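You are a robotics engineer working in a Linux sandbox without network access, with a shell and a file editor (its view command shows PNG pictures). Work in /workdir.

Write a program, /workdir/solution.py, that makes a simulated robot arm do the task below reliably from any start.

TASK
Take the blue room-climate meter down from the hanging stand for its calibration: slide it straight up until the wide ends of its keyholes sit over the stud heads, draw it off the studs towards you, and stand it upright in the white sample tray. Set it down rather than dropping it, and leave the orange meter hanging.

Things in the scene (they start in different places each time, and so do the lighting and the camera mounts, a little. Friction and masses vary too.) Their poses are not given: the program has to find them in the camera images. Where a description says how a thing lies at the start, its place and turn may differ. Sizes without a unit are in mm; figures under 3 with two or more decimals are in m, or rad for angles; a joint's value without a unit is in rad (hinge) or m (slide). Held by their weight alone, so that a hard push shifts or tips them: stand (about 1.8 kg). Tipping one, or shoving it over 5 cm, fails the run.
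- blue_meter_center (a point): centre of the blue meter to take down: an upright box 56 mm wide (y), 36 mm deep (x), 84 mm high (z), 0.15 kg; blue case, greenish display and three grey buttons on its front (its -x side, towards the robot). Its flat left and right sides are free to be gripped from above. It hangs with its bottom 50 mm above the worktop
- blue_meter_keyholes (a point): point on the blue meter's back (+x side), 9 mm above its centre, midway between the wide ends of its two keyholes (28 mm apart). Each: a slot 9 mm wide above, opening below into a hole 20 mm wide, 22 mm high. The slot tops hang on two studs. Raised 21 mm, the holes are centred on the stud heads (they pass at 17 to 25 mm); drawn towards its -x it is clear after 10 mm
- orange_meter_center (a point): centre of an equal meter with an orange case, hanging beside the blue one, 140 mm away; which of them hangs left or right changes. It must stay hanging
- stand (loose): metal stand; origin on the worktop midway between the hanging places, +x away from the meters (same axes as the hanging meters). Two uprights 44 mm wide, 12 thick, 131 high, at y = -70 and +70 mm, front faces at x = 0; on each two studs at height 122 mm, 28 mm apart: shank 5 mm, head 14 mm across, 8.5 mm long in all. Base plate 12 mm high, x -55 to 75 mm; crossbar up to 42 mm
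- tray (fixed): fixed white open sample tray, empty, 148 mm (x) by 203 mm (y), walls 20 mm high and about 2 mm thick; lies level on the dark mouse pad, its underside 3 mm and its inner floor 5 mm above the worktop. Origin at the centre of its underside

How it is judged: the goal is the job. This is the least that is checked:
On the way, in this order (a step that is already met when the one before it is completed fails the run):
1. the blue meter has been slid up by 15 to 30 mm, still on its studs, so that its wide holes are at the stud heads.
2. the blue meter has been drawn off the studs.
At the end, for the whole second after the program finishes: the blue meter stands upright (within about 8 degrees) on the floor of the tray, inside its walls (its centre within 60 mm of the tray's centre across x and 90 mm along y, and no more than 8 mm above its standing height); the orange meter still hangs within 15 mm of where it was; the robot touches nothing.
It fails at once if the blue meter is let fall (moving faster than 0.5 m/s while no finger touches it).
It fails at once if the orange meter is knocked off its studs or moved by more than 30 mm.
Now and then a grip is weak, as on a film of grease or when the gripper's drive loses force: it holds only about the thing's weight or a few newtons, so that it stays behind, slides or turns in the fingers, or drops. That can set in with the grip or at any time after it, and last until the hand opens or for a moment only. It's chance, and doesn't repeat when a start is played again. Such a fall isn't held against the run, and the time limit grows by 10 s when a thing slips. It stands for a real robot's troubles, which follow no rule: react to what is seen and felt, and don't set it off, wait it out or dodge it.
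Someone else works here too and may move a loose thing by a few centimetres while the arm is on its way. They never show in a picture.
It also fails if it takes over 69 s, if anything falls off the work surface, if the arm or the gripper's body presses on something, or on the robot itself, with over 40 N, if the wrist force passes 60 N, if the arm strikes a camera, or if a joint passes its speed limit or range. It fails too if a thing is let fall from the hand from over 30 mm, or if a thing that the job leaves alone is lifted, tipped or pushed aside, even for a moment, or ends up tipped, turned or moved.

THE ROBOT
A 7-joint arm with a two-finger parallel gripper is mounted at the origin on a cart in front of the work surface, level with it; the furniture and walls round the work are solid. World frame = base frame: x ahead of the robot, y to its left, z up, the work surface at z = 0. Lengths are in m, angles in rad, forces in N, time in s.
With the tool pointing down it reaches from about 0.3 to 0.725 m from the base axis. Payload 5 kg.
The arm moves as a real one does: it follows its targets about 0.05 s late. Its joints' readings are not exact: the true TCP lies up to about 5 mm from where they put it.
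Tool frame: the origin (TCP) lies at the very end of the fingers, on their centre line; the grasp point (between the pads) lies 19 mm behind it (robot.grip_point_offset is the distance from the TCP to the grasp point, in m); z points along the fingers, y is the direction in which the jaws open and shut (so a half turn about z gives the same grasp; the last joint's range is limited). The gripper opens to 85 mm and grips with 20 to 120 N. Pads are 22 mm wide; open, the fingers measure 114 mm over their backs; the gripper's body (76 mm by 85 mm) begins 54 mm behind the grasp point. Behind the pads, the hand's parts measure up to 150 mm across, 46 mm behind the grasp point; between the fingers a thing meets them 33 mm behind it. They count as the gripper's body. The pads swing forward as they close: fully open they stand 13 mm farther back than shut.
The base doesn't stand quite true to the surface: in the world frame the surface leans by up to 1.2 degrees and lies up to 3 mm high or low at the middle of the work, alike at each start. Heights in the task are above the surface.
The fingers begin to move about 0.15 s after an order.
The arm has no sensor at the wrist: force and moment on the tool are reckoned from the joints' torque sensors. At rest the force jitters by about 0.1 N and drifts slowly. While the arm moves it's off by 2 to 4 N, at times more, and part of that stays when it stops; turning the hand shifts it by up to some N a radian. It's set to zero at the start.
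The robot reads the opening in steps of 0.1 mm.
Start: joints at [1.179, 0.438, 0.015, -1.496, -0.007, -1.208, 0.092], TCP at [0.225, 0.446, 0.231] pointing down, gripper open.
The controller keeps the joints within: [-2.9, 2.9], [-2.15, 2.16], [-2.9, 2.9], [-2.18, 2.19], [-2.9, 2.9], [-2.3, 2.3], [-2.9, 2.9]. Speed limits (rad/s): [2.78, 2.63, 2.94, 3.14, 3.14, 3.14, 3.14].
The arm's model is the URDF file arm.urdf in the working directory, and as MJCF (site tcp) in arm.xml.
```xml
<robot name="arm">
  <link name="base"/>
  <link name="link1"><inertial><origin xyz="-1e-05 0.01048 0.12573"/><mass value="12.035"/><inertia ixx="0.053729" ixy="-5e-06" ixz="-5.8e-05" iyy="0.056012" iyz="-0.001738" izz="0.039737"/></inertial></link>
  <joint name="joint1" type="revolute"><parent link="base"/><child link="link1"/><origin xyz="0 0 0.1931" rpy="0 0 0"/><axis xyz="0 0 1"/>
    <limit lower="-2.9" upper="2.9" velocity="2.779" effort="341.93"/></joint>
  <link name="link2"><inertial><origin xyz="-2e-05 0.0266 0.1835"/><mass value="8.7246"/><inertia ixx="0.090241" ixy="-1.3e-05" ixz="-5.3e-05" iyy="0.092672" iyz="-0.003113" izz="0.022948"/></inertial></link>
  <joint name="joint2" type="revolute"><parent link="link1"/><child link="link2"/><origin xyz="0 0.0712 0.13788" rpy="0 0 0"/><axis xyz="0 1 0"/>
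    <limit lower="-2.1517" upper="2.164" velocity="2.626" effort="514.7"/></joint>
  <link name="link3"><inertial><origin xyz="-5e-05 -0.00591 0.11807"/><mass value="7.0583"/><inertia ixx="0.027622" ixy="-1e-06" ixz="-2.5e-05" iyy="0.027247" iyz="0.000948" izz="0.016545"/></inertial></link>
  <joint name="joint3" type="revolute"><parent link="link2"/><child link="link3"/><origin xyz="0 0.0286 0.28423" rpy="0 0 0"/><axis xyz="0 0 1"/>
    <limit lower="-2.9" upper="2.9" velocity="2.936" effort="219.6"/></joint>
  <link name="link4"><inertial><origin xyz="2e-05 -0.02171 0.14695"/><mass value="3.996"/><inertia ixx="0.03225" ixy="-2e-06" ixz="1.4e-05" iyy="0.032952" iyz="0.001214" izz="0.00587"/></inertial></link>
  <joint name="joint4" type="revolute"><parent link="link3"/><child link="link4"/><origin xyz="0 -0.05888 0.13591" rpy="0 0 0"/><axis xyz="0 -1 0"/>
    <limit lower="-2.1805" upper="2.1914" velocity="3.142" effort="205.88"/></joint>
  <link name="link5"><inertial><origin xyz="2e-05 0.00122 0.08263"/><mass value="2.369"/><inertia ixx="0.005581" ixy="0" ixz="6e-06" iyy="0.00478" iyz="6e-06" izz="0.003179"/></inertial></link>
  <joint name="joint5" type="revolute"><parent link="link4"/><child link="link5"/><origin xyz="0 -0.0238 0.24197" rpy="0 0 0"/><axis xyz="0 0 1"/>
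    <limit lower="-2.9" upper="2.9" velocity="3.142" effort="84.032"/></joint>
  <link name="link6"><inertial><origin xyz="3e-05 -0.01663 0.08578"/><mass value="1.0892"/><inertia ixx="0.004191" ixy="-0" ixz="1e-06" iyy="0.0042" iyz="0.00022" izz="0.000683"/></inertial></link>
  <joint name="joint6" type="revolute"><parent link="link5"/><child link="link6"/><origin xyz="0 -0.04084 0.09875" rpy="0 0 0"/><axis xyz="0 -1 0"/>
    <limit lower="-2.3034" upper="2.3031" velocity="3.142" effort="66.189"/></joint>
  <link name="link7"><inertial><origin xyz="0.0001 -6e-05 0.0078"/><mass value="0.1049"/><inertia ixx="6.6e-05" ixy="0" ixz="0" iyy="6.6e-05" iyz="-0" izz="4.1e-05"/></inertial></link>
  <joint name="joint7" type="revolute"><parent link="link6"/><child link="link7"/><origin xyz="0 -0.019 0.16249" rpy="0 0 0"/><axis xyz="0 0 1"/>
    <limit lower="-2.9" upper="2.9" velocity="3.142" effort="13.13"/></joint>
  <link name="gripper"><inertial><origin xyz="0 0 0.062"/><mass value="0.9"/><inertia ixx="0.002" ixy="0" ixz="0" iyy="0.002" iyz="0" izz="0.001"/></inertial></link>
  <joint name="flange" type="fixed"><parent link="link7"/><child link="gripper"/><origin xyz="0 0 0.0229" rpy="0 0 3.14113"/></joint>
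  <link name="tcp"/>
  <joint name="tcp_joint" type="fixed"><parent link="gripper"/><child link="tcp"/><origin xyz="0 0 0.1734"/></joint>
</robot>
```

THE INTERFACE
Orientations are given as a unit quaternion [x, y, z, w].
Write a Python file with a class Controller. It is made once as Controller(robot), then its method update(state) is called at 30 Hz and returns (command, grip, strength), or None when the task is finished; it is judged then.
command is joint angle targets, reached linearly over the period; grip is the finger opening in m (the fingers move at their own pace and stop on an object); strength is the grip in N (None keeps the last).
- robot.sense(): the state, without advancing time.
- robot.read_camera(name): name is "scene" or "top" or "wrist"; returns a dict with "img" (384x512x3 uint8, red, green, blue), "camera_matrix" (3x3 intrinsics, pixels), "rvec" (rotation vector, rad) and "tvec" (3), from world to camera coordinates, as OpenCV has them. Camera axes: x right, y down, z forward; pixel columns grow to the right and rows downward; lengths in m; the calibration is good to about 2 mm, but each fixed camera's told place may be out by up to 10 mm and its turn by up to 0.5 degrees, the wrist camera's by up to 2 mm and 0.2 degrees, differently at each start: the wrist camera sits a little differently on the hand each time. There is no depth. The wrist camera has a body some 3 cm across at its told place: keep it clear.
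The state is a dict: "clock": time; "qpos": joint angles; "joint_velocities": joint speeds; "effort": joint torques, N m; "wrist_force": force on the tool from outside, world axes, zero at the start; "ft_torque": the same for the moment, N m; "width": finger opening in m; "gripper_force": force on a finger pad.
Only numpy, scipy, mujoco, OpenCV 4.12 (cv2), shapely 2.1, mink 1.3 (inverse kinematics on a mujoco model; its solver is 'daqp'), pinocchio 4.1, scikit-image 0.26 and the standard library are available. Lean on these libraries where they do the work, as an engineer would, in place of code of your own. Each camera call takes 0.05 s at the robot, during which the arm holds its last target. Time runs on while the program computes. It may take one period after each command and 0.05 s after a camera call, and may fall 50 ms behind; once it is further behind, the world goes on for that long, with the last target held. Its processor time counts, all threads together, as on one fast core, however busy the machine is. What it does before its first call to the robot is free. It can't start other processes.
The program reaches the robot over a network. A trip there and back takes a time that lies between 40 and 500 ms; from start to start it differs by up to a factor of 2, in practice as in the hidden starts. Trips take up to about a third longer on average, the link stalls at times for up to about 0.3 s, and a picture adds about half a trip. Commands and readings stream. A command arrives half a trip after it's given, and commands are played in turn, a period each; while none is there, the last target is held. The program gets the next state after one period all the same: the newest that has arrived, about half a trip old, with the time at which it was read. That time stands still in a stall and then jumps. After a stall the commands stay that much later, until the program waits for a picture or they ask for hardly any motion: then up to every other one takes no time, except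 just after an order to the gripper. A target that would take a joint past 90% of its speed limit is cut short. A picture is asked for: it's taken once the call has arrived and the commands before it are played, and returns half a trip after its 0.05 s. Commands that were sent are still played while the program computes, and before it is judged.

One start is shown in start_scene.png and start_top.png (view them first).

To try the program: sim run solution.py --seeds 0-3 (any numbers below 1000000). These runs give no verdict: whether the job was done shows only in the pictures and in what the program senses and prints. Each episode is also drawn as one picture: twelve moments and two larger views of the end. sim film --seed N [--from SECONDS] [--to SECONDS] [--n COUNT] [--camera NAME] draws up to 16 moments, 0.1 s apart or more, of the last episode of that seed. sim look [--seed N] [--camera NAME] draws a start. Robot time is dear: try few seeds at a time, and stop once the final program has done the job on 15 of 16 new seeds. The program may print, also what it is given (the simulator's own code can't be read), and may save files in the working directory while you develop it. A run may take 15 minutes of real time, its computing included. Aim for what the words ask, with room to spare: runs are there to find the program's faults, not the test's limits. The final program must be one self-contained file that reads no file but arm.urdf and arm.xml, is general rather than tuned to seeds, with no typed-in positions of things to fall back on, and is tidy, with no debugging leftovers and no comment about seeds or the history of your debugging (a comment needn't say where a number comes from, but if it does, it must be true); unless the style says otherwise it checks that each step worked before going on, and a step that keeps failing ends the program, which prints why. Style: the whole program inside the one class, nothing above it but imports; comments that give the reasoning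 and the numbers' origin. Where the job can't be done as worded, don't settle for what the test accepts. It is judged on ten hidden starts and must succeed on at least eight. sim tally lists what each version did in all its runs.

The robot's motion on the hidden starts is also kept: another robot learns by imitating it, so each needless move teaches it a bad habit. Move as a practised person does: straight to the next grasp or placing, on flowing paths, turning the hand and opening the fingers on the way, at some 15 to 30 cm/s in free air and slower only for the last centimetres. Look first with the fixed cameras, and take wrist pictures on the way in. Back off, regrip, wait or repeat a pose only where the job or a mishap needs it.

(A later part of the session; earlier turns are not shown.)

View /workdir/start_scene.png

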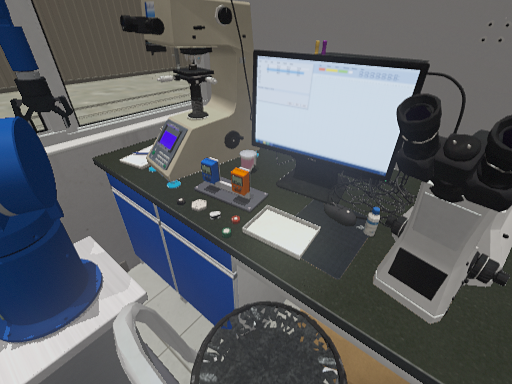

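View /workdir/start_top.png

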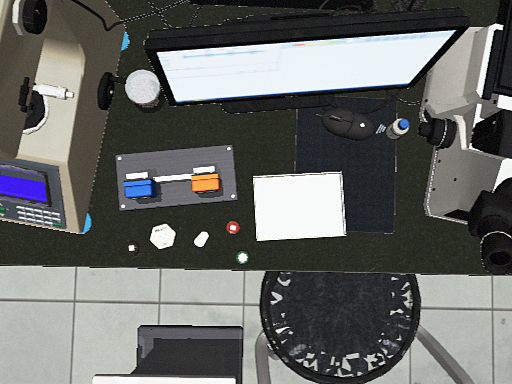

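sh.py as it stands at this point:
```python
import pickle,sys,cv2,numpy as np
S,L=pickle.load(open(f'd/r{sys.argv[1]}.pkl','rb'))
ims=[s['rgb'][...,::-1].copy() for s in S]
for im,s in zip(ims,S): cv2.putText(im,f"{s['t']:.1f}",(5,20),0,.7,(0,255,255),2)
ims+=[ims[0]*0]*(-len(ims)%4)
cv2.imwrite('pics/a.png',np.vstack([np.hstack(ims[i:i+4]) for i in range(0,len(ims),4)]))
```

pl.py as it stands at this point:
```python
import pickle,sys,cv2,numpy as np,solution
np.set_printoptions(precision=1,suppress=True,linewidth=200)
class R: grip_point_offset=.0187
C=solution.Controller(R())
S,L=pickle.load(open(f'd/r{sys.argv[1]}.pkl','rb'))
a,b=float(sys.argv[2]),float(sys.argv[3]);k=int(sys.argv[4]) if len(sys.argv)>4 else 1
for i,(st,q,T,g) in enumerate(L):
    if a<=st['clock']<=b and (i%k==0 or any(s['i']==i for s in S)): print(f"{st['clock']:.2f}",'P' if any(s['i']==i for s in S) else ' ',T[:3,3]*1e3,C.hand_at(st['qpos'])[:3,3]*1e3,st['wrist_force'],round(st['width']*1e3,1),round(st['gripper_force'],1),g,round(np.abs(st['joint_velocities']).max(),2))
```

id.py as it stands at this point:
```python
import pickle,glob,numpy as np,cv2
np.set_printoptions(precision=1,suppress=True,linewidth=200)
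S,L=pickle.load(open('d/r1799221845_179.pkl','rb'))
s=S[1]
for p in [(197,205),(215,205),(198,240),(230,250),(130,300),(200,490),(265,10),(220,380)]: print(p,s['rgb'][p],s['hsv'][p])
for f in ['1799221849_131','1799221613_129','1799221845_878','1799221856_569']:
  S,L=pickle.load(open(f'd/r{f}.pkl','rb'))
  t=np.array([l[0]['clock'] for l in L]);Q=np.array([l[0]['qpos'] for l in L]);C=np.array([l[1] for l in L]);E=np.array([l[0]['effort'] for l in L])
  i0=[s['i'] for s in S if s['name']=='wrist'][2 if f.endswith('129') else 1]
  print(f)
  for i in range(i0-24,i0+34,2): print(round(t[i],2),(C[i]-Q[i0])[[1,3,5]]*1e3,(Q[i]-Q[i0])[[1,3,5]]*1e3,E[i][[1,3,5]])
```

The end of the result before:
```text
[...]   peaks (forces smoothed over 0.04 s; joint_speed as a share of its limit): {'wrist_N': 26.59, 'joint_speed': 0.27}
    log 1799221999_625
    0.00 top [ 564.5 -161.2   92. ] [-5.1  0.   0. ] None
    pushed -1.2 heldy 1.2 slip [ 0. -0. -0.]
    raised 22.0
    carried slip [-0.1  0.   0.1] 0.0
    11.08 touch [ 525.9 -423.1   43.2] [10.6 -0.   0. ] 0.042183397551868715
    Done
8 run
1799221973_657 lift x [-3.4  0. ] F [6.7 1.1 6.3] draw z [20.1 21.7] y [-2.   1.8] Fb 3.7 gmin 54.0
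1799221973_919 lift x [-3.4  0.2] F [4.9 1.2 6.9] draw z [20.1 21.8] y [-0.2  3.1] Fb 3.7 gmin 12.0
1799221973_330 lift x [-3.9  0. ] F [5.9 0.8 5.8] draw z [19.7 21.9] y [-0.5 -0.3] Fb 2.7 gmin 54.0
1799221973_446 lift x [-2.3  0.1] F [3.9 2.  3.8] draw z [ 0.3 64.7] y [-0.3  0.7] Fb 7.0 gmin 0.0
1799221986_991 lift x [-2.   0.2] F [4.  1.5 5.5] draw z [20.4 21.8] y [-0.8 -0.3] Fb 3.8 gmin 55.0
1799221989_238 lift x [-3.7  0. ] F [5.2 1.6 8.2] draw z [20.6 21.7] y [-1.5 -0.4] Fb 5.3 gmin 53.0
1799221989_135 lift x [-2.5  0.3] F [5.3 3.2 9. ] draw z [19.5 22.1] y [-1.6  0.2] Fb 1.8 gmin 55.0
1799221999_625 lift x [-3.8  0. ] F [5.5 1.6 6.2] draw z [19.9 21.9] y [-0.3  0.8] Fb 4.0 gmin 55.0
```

```bash
cd /workdir; python sh.py 1799221989_135; python pl.py 1799221973_657 4.5 7.5 2;  python pl.py 1799221973_919 5.5 9.3 3; python pl.py 1799221973_446 4.8 7 2; python pl.py 1799221973_330 9.5 11.5 1
```

View /workdir/pics/a.png

```text
4.52   [576.4 -55.9 111.7] [577.4 -53.2 114.5] [-1.  -2.2  0.1] 84.9 0.0 0.0 0.08
4.58   [576.4 -55.9 113.7] [577.5 -53.5 112.8] [-1.  -2.4  0.2] 84.9 0.0 0.0 0.04
4.65   [576.4 -55.9 113.7] [577.2 -53.7 111.8] [-1.  -1.9  0. ] 84.9 0.0 0.0 0.01
4.72   [576.4 -55.9 113.7] [577.1 -53.9 111.7] [-1.2 -1.9  0.1] 84.9 0.0 0.0 0.0
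4.78   [576.4 -55.9 113.7] [577.1 -54.1 111.7] [-0.8 -2.1  0.1] 84.9 0.0 0.0 0.0
4.85   [576.4 -55.9 113.7] [577.1 -54.2 111.7] [-1.1 -1.8  0.2] 79.5 0.0 0.0 0.0
4.92   [576.4 -55.9 113.7] [577.1 -54.2 111.7] [-1.1 -1.8  0.1] 70.5 0.0 0.0 0.0
4.98   [576.4 -55.9 113.7] [577.1 -54.2 111.7] [-1.1 -1.7  0. ] 61.1 0.0 0.0 0.0
5.05   [576.4 -55.9 113.7] [577.1 -54.3 111.8] [-2.1 -0.5  7.1] 55.5 55.0 0.0 0.0
5.12 P [576.4 -55.9 113.7] [577.1 -54.3 111.8] [-2.2 -1.   6.4] 55.5 55.0 0.0 0.0
5.53   [576.4 -55.8 114.2] [577.1 -54.3 111.8] [-2.1 -1.1  6.3] 55.5 55.0 0.0 0.0
5.58   [576.5 -55.7 115.5] [577.1 -54.3 111.8] [-2.3 -0.9  6.3] 55.5 55.0 0.0 0.0
5.66   [576.6 -55.6 118. ] [577.1 -54.3 111.8] [-2.3 -1.   6.3] 55.5 55.0 0.0 0.0
5.72   [576.7 -55.3 121.2] [577.1 -54.3 111.8] [-2.3 -1.   6.4] 55.5 55.0 0.0 0.0
5.79   [576.8 -55.1 124.5] [577.1 -54.3 111.8] [-2.4 -0.9  6.4] 55.5 55.0 0.0 0.0
5.86   [576.9 -54.8 127.7] [576.5 -54.4 111.8] [ 1.  -1.7  4.2] 55.5 54.9 0.0 0.06
5.92   [577.  -54.7 130.4] [574.8 -54.6 112.6] [ 2.8 -1.7 -3.6] 55.5 54.1 0.0 0.14
5.99   [577.1 -54.5 132.1] [573.8 -54.9 115.5] [ 1.7 -1.1 -3.4] 55.5 54.1 0.0 0.15
6.06   [577.1 -54.5 132.7] [574.3 -55.7 120.4] [-0.9 -1.1 -2. ] 55.5 54.0 0.0 0.14
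6.12   [577.1 -54.5 132.8] [575.3 -56.4 125.6] [-3.6 -1.  -3.1] 55.5 54.1 0.0 0.15
6.16 P [577.1 -54.5 132.8] [575.6 -56.5 127.9] [-3.5 -1.1 -2.5] 55.5 54.1 0.0 0.11
6.53   [577.  -54.5 132.8] [576.8 -56.5 133.5] [-2.7 -2.3 -1.3] 55.5 54.1 0.0 0.0
6.58   [576.1 -54.5 132.8] [576.8 -56.3 133.5] [-2.8 -2.2 -1.5] 55.5 54.1 0.0 0.01
6.66   [574.2 -54.6 132.8] [576.9 -55.7 133.5] [-3.7 -2.3 -1.2] 55.5 54.2 0.0 0.01
6.73   [571.6 -54.8 132.8] [576.9 -55.3 133.5] [-3.2 -2.3 -1.2] 55.5 54.2 0.0 0.01
6.80   [568.9 -54.9 132.8] [576.9 -55.  133.5] [-3.9 -2.7 -1.1] 55.5 54.2 0.0 0.0
6.87   [566.3 -55.  132.8] [576.9 -54.9 133.4] [-3.8 -2.5 -1.1] 55.5 54.2 0.0 0.0
6.92   [563.6 -55.2 132.8] [576.8 -54.8 133.4] [-1.5 -2.2 -1.2] 55.5 54.2 0.0 0.03
7.00   [560.4 -55.3 132.8] [573.3 -54.4 132.6] [ 0.2 -1.8 -0.8] 55.5 54.3 0.0 0.17
7.07   [555.5 -55.6 132.8] [569.6 -53.7 131.9] [ 0.2 -2.1 -0.9] 55.5 54.3 0.0 0.19
7.13   [547.8 -56.  132.8] [566.3 -53.2 132.1] [ 0.1 -2.4 -1.7] 55.5 54.2 0.0 0.16
7.20   [538.7 -56.7 132.8] [563.9 -52.8 132.7] [ 0.7 -1.8 -1.2] 55.5 54.2 0.0 0.15
7.26   [530.5 -59.3 132.8] [561.8 -52.9 133.2] [ 1.1 -2.3 -1.4] 55.5 54.2 0.0 0.16
7.32   [524.5 -64.8 132.8] [558.8 -53.5 133.2] [ 0.9 -2.  -1.8] 55.5 54.2 0.0 0.24
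7.32   [520.6 -73.5 132.8] [558.8 -53.5 133.2] [ 0.9 -2.  -1.8] 55.5 54.2 0.0 0.24
7.47   [518.5 -85.7 132.8] [541.  -54.7 131.7] [-0.7 -2.  -3. ] 55.5 54.3 0.0 0.42
5.55   [551.2 -26.8 127.1] [547.8 -26.7 110.9] [ 2.4  1.9 -2.9] 55.5 54.3 0.0 0.16
5.64   [551.2 -26.8 129.3] [548.3 -26.8 117. ] [-3.2  1.2 -2. ] 55.5 54.3 0.0 0.17
5.75   [551.2 -26.8 129.7] [550.1 -27.  125.1] [-2.4  0.7 -1.6] 55.5 54.3 0.0 0.1
5.78 P [551.2 -26.8 129.7] [550.6 -27.  127.1] [-2.7  0.9 -1.3] 55.5 54.2 0.0 0.09
6.12   [550.8 -26.9 129.7] [551.4 -26.8 130.5] [-2.1  0.6 -2.1] 55.5 54.2 0.0 0.01
6.21   [548.3 -27.3 129.7] [551.4 -26.5 130.5] [-2.9  0.4 -2. ] 55.5 54.3 0.0 0.01
6.31   [544.5 -27.9 129.7] [551.4 -26.3 130.5] [-2.6  0.5 -2. ] 55.5 54.3 0.0 0.0
6.42   [540.5 -28.6 129.7] [551.3 -26.2 130.4] [-1.3  0.8 -1.6] 55.5 54.3 0.0 0.02
6.51   [536.4 -29.3 129.7] [547.5 -25.8 129.4] [ 0.2  1.2 -1.4] 55.5 54.3 0.0 0.16
6.62   [529.8 -30.4 129.7] [541.3 -25.3 128.7] [ 0.9  1.5 -1.2] 55.5 54.3 0.0 0.17
6.72   [517.8 -32.4 129.7] [537.3 -26.7 129.6] [ 1.   1.3 -1.1] 55.5 54.3 0.0 0.13
6.82   [505.6 -36.9 129.7] [533.  -28.5 130.1] [ 1.8  1.5 -1.2] 55.5 54.3 0.0 0.22
6.92   [498.7 -47.3 129.7] [522.9 -30.3 129.1] [ 2.2  1.5 -1.5] 55.5 54.3 0.0 0.41
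7.02   [497.  -64.6 129.7] [508.4 -32.3 128.7] [ 0.6  1.9 -1.6] 55.5 54.3 0.0 0.39
7.12   [498.9 -88.3 129.7] [499.3 -38.1 130.3] [ 0.3  2.2 -1.7] 55.5 54.3 0.0 0.31
7.22   [ 502.8 -114.8  129.7] [496.2 -52.7 131.1] [ 0.8  2.7 -3.1] 55.5 54.3 0.0 0.45
7.32   [ 507.1 -141.5  129.7] [498.5 -75.1 133.3] [ 1.7  2.6 -0.6] 55.5 54.1 0.0 0.52
7.42   [ 510.8 -168.2  129.7] [ 503.5 -102.8  135.1] [ 0.8  1.7 -0.1] 55.9 12.6 0.0 0.48
7.51   [ 512.6 -195.2  129.7] [ 508.  -128.8  134.9] [ 0.7  1.5 -0.8] 55.3 60.3 0.0 0.48
7.62   [ 512.6 -222.2  129.7] [ 512.2 -158.   134.1] [ 0.   1.6 -2.1] 55.3 60.3 0.0 0.49
7.72   [ 511.3 -249.1  129.7] [ 514.9 -184.6  133.8] [ 2.   1.3 -1.5] 55.3 60.3 0.0 0.49
7.81   [ 509.  -276.   129.6] [ 515.7 -209.2  133.8] [ 2.1  2.2 -2.4] 55.3 60.3 0.0 0.48
7.92   [ 506.1 -302.9  129.3] [ 514.8 -238.6  134. ] [ 1.   1.9 -1.2] 55.3 60.3 0.0 0.48
8.01   [ 502.8 -329.6  128.4] [ 513.  -263.4  134.1] [ 1.2  1.5 -1.2] 55.3 60.3 0.0 0.49
8.12   [ 499.2 -356.3  126.4] [ 510.1 -292.7  134.2] [ 1.2  2.3 -1.6] 55.3 60.4 0.0 0.51
8.22   [ 495.6 -381.8  122.5] [ 507.  -319.7  133.7] [ 1.1  1.8 -1.4] 55.3 60.4 0.0 0.53
8.32   [ 492.6 -402.1  116.4] [ 503.6 -346.7  132.4] [2.9 2.2 0.1] 55.3 60.4 0.0 0.55
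8.42   [ 490.8 -414.1  108.3] [ 500.1 -373.4  129.5] [ 1.8  1.9 -0.7] 55.3 60.4 0.0 0.54
8.52   [ 490.2 -417.6  101.1] [ 496.5 -397.5  124. ] [ 1.3  1.1 -1. ] 55.3 60.4 0.0 0.41
8.62   [ 490.2 -417.9   98.7] [ 493.4 -413.6  115.5] [1.1 0.5 0.4] 55.3 60.4 0.0 0.27
8.72 P [ 490.2 -417.9   98.6] [ 489.8 -417.8  104.6] [ 1.1  0.8 -1.1] 55.3 60.4 0.0 0.17
9.09   [ 490.2 -417.9   98.1] [ 488.8 -417.8   98.4] [ 0.9  0.7 -0.8] 55.3 60.5 0.0 0.01
9.19   [ 490.2 -417.9   96.3] [ 489.3 -417.3   98.4] [ 0.7  1.  -1. ] 55.3 60.5 0.0 0.01
9.29   [ 490.2 -417.9   93.1] [ 489.7 -417.3   98.4] [ 0.6  0.7 -1.3] 55.3 60.5 0.0 0.01
4.80   [ 550.9 -183.9  109.8] [ 551.2 -184.1  108.2] [-1.   1.8  0.6] 84.9 0.0 0.0 0.01
4.87   [ 550.9 -183.9  109.8] [ 551.1 -184.   108. ] [-1.3  1.9  0.7] 84.9 0.0 0.0 0.0
4.93   [ 550.9 -183.9  109.8] [ 551.1 -184.   108. ] [-1.2  1.9  0.7] 84.9 0.0 0.0 0.0
5.00   [ 550.9 -183.9  109.8] [ 551.1 -184.   108. ] [-1.2  1.9  0.6] 77.2 0.0 0.0 0.0
5.06   [ 550.9 -183.9  109.8] [ 551.1 -184.   108. ] [-1.   2.   0.6] 69.4 0.0 0.0 0.0
5.13   [ 550.9 -183.9  109.8] [ 551.1 -183.9  108. ] [-0.9  6.4  3.4] 58.6 2.6 0.0 0.01
5.20   [ 550.9 -183.9  109.8] [ 551.1 -184.   108. ] [-2.1  1.7  4.4] 55.5 55.6 0.0 0.0
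5.23 P [ 550.9 -183.9  109.9] [ 551.1 -184.   108. ] [-2.   1.6  4.3] 55.5 55.6 0.0 0.0
5.53   [ 550.9 -183.9  110. ] [ 550.2 -183.8  107.9] [-0.3  1.8  0.7] 55.9 11.8 0.0 0.03
5.60   [ 550.9 -183.8  110.8] [ 550.  -183.7  107.9] [-0.3  1.8  0.6] 55.9 10.2 0.0 0.0
5.66   [ 551.  -183.6  112.8] [ 549.9 -183.7  107.9] [-0.1  1.9  0.6] 55.9 10.1 0.0 0.01
5.73   [ 551.1 -183.3  115.7] [ 549.7 -183.9  108. ] [-0.5  1.7 -0.4] 55.9 10.0 0.0 0.02
5.80   [ 551.3 -183.   118.9] [ 549.4 -183.9  108.6] [-0.5  1.6 -0.5] 55.9 9.9 0.0 0.04
5.87   [ 551.4 -182.6  122.2] [ 549.  -183.8  109.9] [ 2.5  0.3 -2. ] 55.5 58.2 0.0 0.05
5.93   [ 551.5 -182.3  125.3] [ 548.9 -183.5  112.4] [ 1.1  0.5 -1.6] 55.5 58.2 0.0 0.11
6.00   [ 551.6 -182.   127.6] [ 549.2 -183.   116.1] [-1.2  1.5 -1. ] 55.5 58.2 0.0 0.13
6.07   [ 551.7 -181.9  128.7] [ 549.6 -182.5  120.2] [-3.9  2.3 -1.5] 55.5 58.2 0.0 0.12
6.13   [ 551.7 -181.9  129. ] [ 550.3 -182.2  124. ] [-5.1  2.8 -1.7] 55.5 58.3 0.0 0.1
6.20 P [ 551.7 -181.9  129. ] [ 551.  -182.   127.2] [-5.2  2.7 -1.4] 55.5 58.3 0.0 0.07
6.53   [ 551.7 -181.9  128.8] [ 551.7 -181.9  130. ] [-4.9  2.6 -1.5] 55.5 58.3 0.0 0.0
6.60   [ 551.7 -181.9  128.1] [ 551.7 -181.9  130. ] [-5.   3.4 -1.4] 55.5 58.3 0.0 0.02
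6.67   [ 551.7 -181.9  126.8] [ 551.7 -182.1  130. ] [-5.3  3.6 -1.1] 55.5 58.4 0.0 0.0
6.73   [ 551.7 -181.9  124.8] [ 551.7 -182.1  130. ] [-5.3  3.9 -1.2] 55.5 58.4 0.0 0.0
6.80   [ 551.7 -181.9  122.2] [ 551.7 -182.1  130. ] [-5.3  3.6 -1.2] 55.5 58.4 0.0 0.0
6.87   [ 551.7 -181.9  119.4] [ 551.7 -182.1  130. ] [-5.5  3.7 -1. ] 55.5 58.4 0.0 0.0
6.93   [ 551.7 -181.9  117. ] [ 551.7 -182.2  129.8] [-6.5  3.3  0.1] 55.5 58.4 0.0 0.04
7.00   [ 551.7 -181.9  115.2] [ 553.5 -182.6  128.4] [-6.   3.3  0.5] 55.5 58.4 0.0 0.15
9.51   [ 534.6 -368.7   96.6] [ 533.9 -368.2  100.8] [-0.6  2.  -0.6] 55.5 54.0 0.0 0.0
9.53   [ 534.6 -368.7   95.6] [ 534.1 -368.3  100.8] [-0.8  2.2 -0.7] 55.5 54.0 0.0 0.04
9.57   [ 534.6 -368.7   94.3] [ 534.4 -368.6  100.8] [-0.5  2.1 -0.5] 55.5 54.0 0.0 0.02
9.60   [ 534.6 -368.7   92.9] [ 534.5 -368.6  100.9] [-0.7  2.2 -0.6] 55.5 54.0 0.0 0.0
9.63   [ 534.6 -368.7   91.3] [ 534.5 -368.7  100.9] [-0.7  2.1 -0.4] 55.5 54.0 0.0 0.01
9.67   [ 534.6 -368.7   89.6] [ 534.6 -368.8  100.8] [-0.7  2.2 -0.3] 55.5 54.0 0.0 0.02
9.70   [ 534.6 -368.7   87.6] [ 534.8 -368.9  100.6] [-0.8  2.4 -0.5] 55.5 54.0 0.0 0.03
9.72   [ 534.6 -368.7   85.6] [ 534.9 -369.   100.3] [-0.9  2.1 -0.3] 55.5 54.0 0.0 0.04
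9.76   [ 534.6 -368.7   83.6] [ 535.1 -369.1   99.7] [-1.1  2.2 -0.3] 55.5 54.0 0.0 0.05
9.80   [ 534.6 -368.7   81.6] [ 535.4 -369.3   98.7] [-1.3  1.8 -0.2] 55.5 54.0 0.0 0.06
9.83   [ 534.6 -368.7   79.7] [ 535.7 -369.3   97.6] [-0.7  2.4 -0.5] 55.5 54.0 0.0 0.07
9.87   [ 534.6 -368.7   78. ] [ 536.1 -369.5   96.5] [-0.9  2.  -0.5] 55.5 54.0 0.0 0.08
9.90   [ 534.6 -368.7   76.4] [ 536.4 -369.7   95.3] [-1.1  1.7 -0.7] 55.5 54.0 0.0 0.09
9.94   [ 534.6 -368.7   75. ] [ 536.9 -370.1   93.5] [-0.8  1.7 -0.1] 55.5 54.0 0.0 0.1
9.97   [ 534.6 -368.7   73.8] [ 536.9 -370.1   92.1] [-0.8  2.3 -0.3] 55.5 54.0 0.0 0.1
10.00   [ 534.6 -368.7   72.7] [ 536.7 -370.1   90.1] [-0.7  2.3 -0.6] 55.5 54.0 0.0 0.11
10.04   [ 534.6 -368.7   71.8] [ 536.2 -369.8   87.2] [-0.8  1.9 -1. ] 55.5 54.0 0.0 0.12
10.07   [ 534.6 -368.7   71.1] [ 535.9 -369.6   85.3] [-0.7  2.  -1.5] 55.5 54.0 0.0 0.12
10.08   [ 534.6 -368.7   70.5] [ 535.6 -369.5   84.1] [-0.8  2.  -1.8] 55.5 54.0 0.0 0.12
10.13   [ 534.6 -368.7   70. ] [ 535.1 -369.    80.5] [-0.5  2.1 -2.1] 55.5 54.0 0.0 0.11
10.17   [ 534.6 -368.7   69.7] [ 534.8 -368.7   78.3] [-0.1  1.9 -2.4] 55.5 54.0 0.0 0.1
10.20   [ 534.6 -368.7   69.4] [ 534.6 -368.6   76.3] [-0.3  2.2 -2.3] 55.5 54.0 0.0 0.09
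10.24   [ 534.6 -368.7   69.1] [ 534.5 -368.6   74.3] [-0.1  2.4 -2.5] 55.5 54.0 0.0 0.08
10.27   [ 534.6 -368.7   68.8] [ 534.5 -368.6   73.3] [-0.1  2.6 -2.8] 55.5 54.0 0.0 0.07
10.30   [ 534.6 -368.7   68.6] [ 534.5 -368.6   72.2] [-0.   2.4 -2.6] 55.5 54.0 0.0 0.06
10.32   [ 534.6 -368.7   68.3] [ 534.5 -368.6   71.7] [ 0.2  2.4 -2.4] 55.5 54.0 0.0 0.06
10.37   [ 534.6 -368.7   68. ] [ 534.5 -368.7   70.6] [-0.   2.1 -2.5] 55.5 54.0 0.0 0.04
10.41   [ 534.6 -368.7   67.8] [ 534.5 -368.7   70. ] [-0.1  2.2 -2.3] 55.5 54.0 0.0 0.03
10.43   [ 534.6 -368.7   67.5] [ 534.6 -368.7   69.7] [-0.1  2.2 -2.2] 55.5 54.0 0.0 0.02
10.47   [ 534.6 -368.7   67.2] [ 534.6 -368.8   69.5] [ 0.   2.3 -2.2] 55.5 54.0 0.0 0.02
10.50   [ 534.6 -368.7   67. ] [ 534.7 -368.8   69.4] [-0.1  2.2 -2.1] 55.5 54.0 0.0 0.02
10.53   [ 534.6 -368.7   66.7] [ 534.7 -368.9   69.3] [-0.1  2.1 -2. ] 55.5 54.0 0.0 0.02
10.57   [ 534.6 -368.7   66.4] [ 534.8 -368.9   69.2] [ 0.   2.3 -2.1] 55.5 54.0 0.0 0.02
10.60   [ 534.6 -368.7   66.2] [ 534.8 -368.9   69.1] [-0.2  2.2 -2. ] 55.5 54.0 0.0 0.02
10.64   [ 534.6 -368.7   65.9] [ 534.8 -369.    68.8] [ 0.   2.1 -2. ] 55.5 54.0 0.0 0.02
10.67   [ 534.6 -368.7   65.6] [ 534.8 -369.    68.7] [-0.   2.1 -2. ] 55.5 54.0 0.0 0.01
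10.70   [ 534.6 -368.7   65.4] [ 534.8 -369.    68.4] [-0.2  2.3 -1.8] 55.5 54.0 0.0 0.02
10.73   [ 534.6 -368.7   65.1] [ 534.8 -369.    68. ] [-0.1  2.  -2. ] 55.5 54.0 0.0 0.02
10.76   [ 534.6 -368.7   64.8] [ 534.7 -368.9   67.8] [-0.3  2.  -1.8] 55.5 54.0 0.0 0.01
10.80   [ 534.6 -368.7   64.6] [ 534.8 -368.7   67.3] [-0.1  1.9 -1.9] 55.5 54.0 0.0 0.02
10.84   [ 534.6 -368.7   64.3] [ 534.8 -368.6   66.9] [-0.3  1.6 -1.8] 55.5 54.0 0.0 0.01
10.87   [ 534.6 -368.7   64. ] [ 534.7 -368.6   66.6] [-0.4  1.8 -1.8] 55.5 54.0 0.0 0.01
10.90   [ 534.6 -368.7   66.9] [ 534.8 -368.6   66.4] [-0.4  3.8 10.8] 55.5 55.4 0.085 0.01
10.93   [ 534.6 -368.7   66.9] [ 534.9 -368.6   66.3] [-0.1  5.6 20.6] 55.5 56.3 0.085 0.0
10.97   [ 534.6 -368.7   66.9] [ 534.9 -368.7   66.3] [-0.7  6.5 22.1] 55.5 56.6 0.085 0.0
11.01   [ 534.6 -368.7   66.9] [ 534.9 -368.7   66.3] [-1.3  7.6 22.5] 55.5 56.7 0.085 0.0
11.03   [ 534.6 -368.7   66.9] [ 534.9 -368.7   66.3] [-2.1  6.5 21.9] 55.5 56.7 0.085 0.01
11.06   [ 534.6 -368.7   66.9] [ 535.  -368.8   66.3] [-2.9  6.4 21.5] 55.5 56.7 0.085 0.01
11.10   [ 534.6 -368.7   66.9] [ 535.1 -368.8   66.3] [-3.8  6.  20.9] 55.5 56.7 0.085 0.01
11.13   [ 534.6 -368.7   66.9] [ 535.1 -368.9   66.3] [-4.2  7.  26.4] 55.5 57.1 0.085 0.0
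11.17   [ 534.6 -368.7   66.9] [ 535.2 -368.9   66.3] [-4.1  8.  34.6] 55.5 57.9 0.085 0.0
11.20   [ 534.6 -368.7   66.9] [ 535.2 -368.9   66.3] [-4.1  7.9 34. ] 55.5 57.9 0.085 0.0
11.24   [ 534.6 -368.7   66.9] [ 535.2 -368.9   66.3] [-4.2  8.  34.2] 55.5 57.9 0.085 0.0
11.27   [ 534.6 -368.7   66.9] [ 535.2 -368.9   66.3] [-4.1  8.2 34. ] 55.5 57.9 0.085 0.0
11.30   [ 534.6 -368.7   66.9] [ 535.1 -368.9   66.1] [-0.2  1.5  0.9] 56.9 0.0 0.085 0.02
11.34   [ 534.6 -368.7   66.9] [ 535.1 -368.9   66.1] [-0.4  0.9  1.5] 62.5 0.0 0.085 0.0
11.37   [ 534.6 -368.7   66.9] [ 535.  -368.8   66. ] [-1.5  1.6 -0.9] 66.1 0.0 0.085 0.0
11.40   [ 534.6 -368.7   66.9] [ 535.1 -368.8   66.1] [-0.7  1.2  0.7] 70.8 0.0 0.085 0.0
11.43   [ 534.6 -368.7   66.9] [ 535.  -368.8   66. ] [-1.   1.4 -0.4] 74.1 0.0 0.085 0.0
11.46   [ 534.6 -368.7   66.9] [ 535.1 -368.8   66. ] [-0.7  1.3  0.2] 78.5 0.0 0.085 0.0
11.50   [ 534.6 -368.7   66.9] [ 535.1 -368.8   66. ] [-0.7  1.2  0.5] 83.8 0.0 0.085 0.0
```

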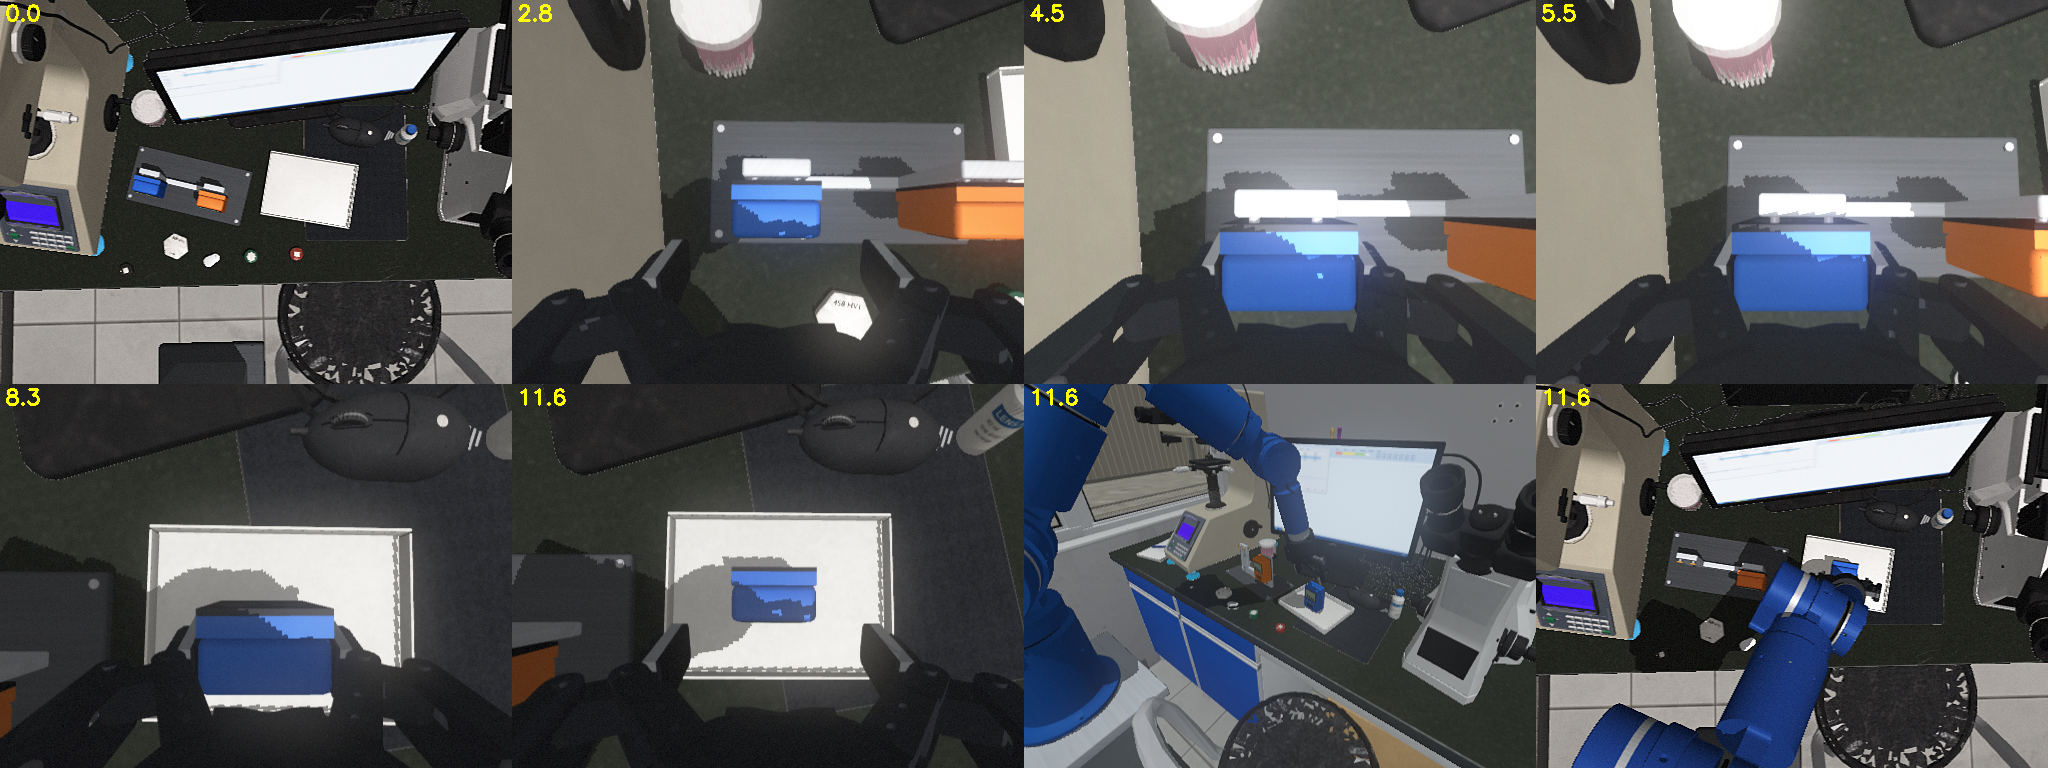

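```bash
cd /workdir; cat > id.py <<'E'
import pickle,glob,numpy as np,cv2
np.set_printoptions(precision=1,suppress=True,linewidth=200)
for f in ['1799221973_657','1799221989_238']:
  S,L=pickle.load(open(f'd/r{f}.pkl','rb'))
  t=np.array([l[0]['clock'] for l in L]);Q=np.array([l[0]['qpos'] for l in L]);C=np.array([l[1] for l in L]);E=np.array([l[0]['effort'] for l in L])
  i0=[s['i'] for s in S if s['name']=='wrist'][1]
  print(f)
  for i in range(i0-18,i0+24,2): print(round(t[i],2),(C[i]-Q[i0])[[0,1,2,3,4,5]]*1e3,(Q[i]-Q[i0])[[0,1,2,3,4,5]]*1e3,E[i][[0,1,2,3,4,5]])
ims=[]
for f in sorted(glob.glob('d/r*.pkl')):
  S,L=pickle.load(open(f,'rb'));W=[s for s in S if s['name']=='wrist']
  for s in (W[0],W[min(1,len(W)-1)],W[-1]):
    h=s['hsv'];c=h[...,1].astype(int)*h[...,2]/255
    m=(h[...,0]>=92)&(h[...,0]<=119)&(h[...,1]>70)&(c>36)
    im=s['rgb'][...,::-1].copy();cv2.drawContours(im,cv2.findContours(m.astype(np.uint8),cv2.RETR_LIST,1)[0],-1,(0,0,255),1)
    ims.append(im[150:340,150:370])
ims+=[ims[0]*0]*(-len(ims)%9)
cv2.imwrite('pics/a.png',np.vstack([np.hstack(ims[i:i+9]) for i in range(0,len(ims),9)]))
E
python id.py
```

View /workdir/pics/a.png

```text
1799221973_657
4.52 [-0.1 -0.1 -2.7 -0.5  0.  -0. ] [ 1.8 -4.5  0.   2.1  2.6 -5.2] [-16.5 -30.1  -0.7   2.9  -5.    5.7]
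4.58 [-0.  -3.2 -2.7  1.4  2.  -4.9] [ 1.4 -1.4 -0.   1.   0.7 -1.3] [-16.6 -34.1  -3.1   4.   -4.9   5.7]
4.65 [-0.  -3.2 -2.7  1.4  2.  -4.9] [ 1.  -0.  -0.   0.2  0.  -0.1] [-16.7 -35.6  -5.5   4.6  -5.1   5.8]
4.72 [-0.  -3.2 -2.7  1.4  2.  -4.9] [ 0.6  0.  -0.  -0.  -0.   0. ] [-16.3 -34.8  -7.8   4.   -5.    5.9]
4.78 [-0.  -3.2 -2.7  1.4  2.  -4.9] [ 0.3  0.  -0.  -0.  -0.   0. ] [-16.2 -35.3 -10.2   3.5  -5.1   6. ]
4.85 [-0.  -3.2 -2.7  1.4  2.  -4.9] [ 0.2  0.  -0.  -0.   0.   0. ] [-16.3 -69.7 -12.5  10.2  -2.7   1.4]
4.92 [-0.  -3.2 -2.7  1.4  2.  -4.9] [ 0.1  0.  -0.  -0.   0.   0. ] [-16.4 -66.8 -14.7  10.5  -1.9   0. ]
4.98 [-0.  -3.2 -2.7  1.4  2.  -4.9] [ 0.  0. -0. -0.  0.  0.] [-16.5 -71.8 -17.   11.5  -1.3  -1.2]
5.05 [-0.  -3.2 -2.7  1.4  2.  -4.9] [-0.  0.  0.  0.  0.  0.] [-16.7 -78.  -19.3  12.5  -0.7  -2.6]
5.12 [-0.  -3.2 -2.7  1.5  2.1 -5. ] [0. 0. 0. 0. 0. 0.] [-16.7 -80.2 -20.2  12.9  -0.4  -3. ]
5.52 [ 0.  -3.9 -2.7  1.9  2.5 -6. ] [-0.  0. -0. -0.  0.  0.] [-16.7 -80.3 -20.2  12.9  -0.3  -3. ]
5.58 [ 0.2 -5.9 -2.7  3.4  3.7 -9.4] [ 0.  0. -0. -0. -0. -0.] [-16.7 -80.2 -20.2  13.   -0.4  -2.9]
5.66 [  0.6  -9.6  -2.7   6.1   6.1 -15.6] [-0. -0.  0. -0.  0.  0.] [-16.8 -80.3 -20.2  13.   -0.4  -2.9]
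5.72 [  1.1 -14.2  -2.7   9.6   8.9 -23.5] [ 0. -0.  0.  0. -0.  0.] [-16.6 -82.2 -20.2  13.4  -0.4  -3.2]
5.79 [  1.6 -19.   -2.7  13.4  11.8 -31.8] [-0.  0. -0. -0.  0.  0.] [-15.6 -94.8 -20.1  16.3   0.5  -4.8]
5.86 [  2.1 -23.7  -2.7  17.1  14.6 -39.9] [-0.  -0.2  0.   0.  -0.  -1.9] [ -13.5 -112.6  -20.1   23.     2.4   -5.7]
5.92 [  2.5 -27.5  -2.7  20.2  16.9 -46.7] [-0.  -2.3 -0.   0.3  0.7 -8.7] [ -10.5 -125.1  -21.2   32.7    4.6   -5.4]
5.99 [  2.8 -29.8  -2.7  22.2  18.2 -50.8] [  0.   -7.2  -0.9   3.3   5.3 -18.8] [  -6.8 -121.4  -18.6   32.8    3.3   -4.9]
6.06 [  2.9 -30.7  -2.7  22.9  18.7 -52.3] [ -0.  -14.   -2.1   8.8   9.2 -29.1] [  -2.8 -108.   -16.2   30.     3.5   -4. ]
6.12 [  2.9 -30.8  -2.7  23.   18.8 -52.5] [ -0.  -21.3  -3.   14.3  12.6 -38.6] [  1.7 -95.1 -15.3  29.2   3.2  -2.7]
6.53 [  2.9 -31.   -2.7  22.6  18.8 -52.3] [ -0.  -32.4  -3.2  22.2  18.4 -52.4] [ 23.9 -73.3 -13.2  31.7   3.6  -3.3]
1799221989_238
4.59 [ 0.   0.6  0.5 -0.3 -1.  -0. ] [-0.  -3.   0.   1.8  0.  -5.9] [-15.8 -32.6  -4.4   4.    1.7   5.1]
4.67 [ 0.   0.6  0.5 -0.3 -1.  -0. ] [-0.  -1.1  0.   0.7  0.  -1.4] [-15.6 -35.4  -3.9   4.7   1.2   5. ]
4.73 [ 0.  -2.2  0.5  1.4 -0.9 -4.5] [-0.  -0.1  0.   0.1  0.  -0.1] [-15.6 -37.   -3.5   4.8   0.9   5. ]
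4.79 [ 0.  -2.2  0.5  1.4 -0.9 -4.5] [-0.   0.1  0.  -0.1  0.   0. ] [-15.6 -35.3  -3.3   4.4   0.6   5.2]
4.87 [ 0.  -2.2  0.5  1.4 -0.9 -4.5] [-0.   0.1  0.  -0.1  0.   0. ] [-15.7 -34.6  -2.7   4.4   0.3   5.2]
4.93 [ 0.  -2.2  0.5  1.4 -0.9 -4.5] [-0.   0.1  0.  -0.1  0.   0. ] [-15.6 -63.9  -2.3  10.1   0.1   1.1]
5.0 [ 0.  -2.2  0.5  1.4 -0.9 -4.5] [-0.   0.1  0.  -0.1  0.   0. ] [-15.6 -60.1  -1.9  10.4  -0.2  -0.3]
5.07 [ 0.  -2.2  0.5  1.4 -0.9 -4.5] [-0.   0.1  0.  -0.1  0.   0. ] [-15.5 -63.2  -1.4  11.5  -0.6  -1.4]
5.13 [ 0.  -2.2  0.5  1.4 -0.9 -4.5] [-0.  0.  0.  0.  0. -0.] [-15.5 -67.4  -1.   12.5  -0.8  -2.5]
5.2 [ 0.  -2.2  0.5  1.4 -0.9 -4.5] [0. 0. 0. 0. 0. 0.] [-15.5 -67.3  -1.   12.5  -0.8  -2.5]
5.55 [-0.  -2.8  0.5  1.8 -0.9 -5.5] [-0.  0. -0.  0. -0. -0.] [-15.6 -67.2  -1.   12.5  -0.8  -2.6]
5.62 [-0.1 -4.6  0.5  3.  -0.9 -8.6] [ 0.  0. -0.  0.  0. -0.] [-15.5 -67.2  -1.1  12.5  -0.8  -2.5]
5.69 [ -0.2  -8.    0.5   5.3  -0.8 -14.2] [-0.  0. -0. -0. -0. -0.] [-15.5 -67.8  -1.   12.6  -0.9  -2.6]
5.76 [ -0.4 -12.2   0.5   8.2  -0.7 -21.3] [-0.  0.  0.  0. -0. -0.] [-15.7 -73.6  -1.   13.9  -0.9  -3.3]
5.82 [ -0.6 -16.5   0.5  11.4  -0.6 -28.8] [-0.  0. -0. -0. -0. -0.] [-16.2 -91.   -1.   17.6  -0.7  -5.6]
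5.89 [ -0.8 -20.8   0.5  14.6  -0.5 -36.2] [-0.  -0.1  0.   0.1 -0.  -2.4] [ -16.9 -116.7   -0.9   24.4   -0.7   -6.8]
5.95 [ -0.9 -24.3   0.5  17.4  -0.4 -42.6] [-0.  -1.2  0.   0.3  0.  -7.6] [ -17.7 -130.2   -0.7   31.    -0.7   -7. ]
6.02 [ -1.  -26.6   0.5  19.1  -0.3 -46.6] [ -0.   -5.5   0.    3.2   0.  -19.5] [ -19.7 -132.3   -0.4   33.1   -0.9   -5.3]
6.09 [ -1.1 -27.4   0.5  19.8  -0.3 -48.1] [ -0.  -11.8   0.    8.    0.  -29.3] [ -19.6 -119.5    0.1   30.8   -0.9   -4.7]
6.16 [ -1.1 -27.6   0.5  19.9  -0.3 -48.4] [ -0.5 -18.8   0.   12.8   0.  -38.2] [ -16.9 -104.3    0.3   29.9   -0.9   -3.4]
6.52 [ -1.  -27.8   0.5  19.6  -0.3 -48.2] [ -1.4 -28.9   0.   18.9   0.  -48.2] [-14.7 -87.2   2.6  33.   -1.4  -3.7]
```

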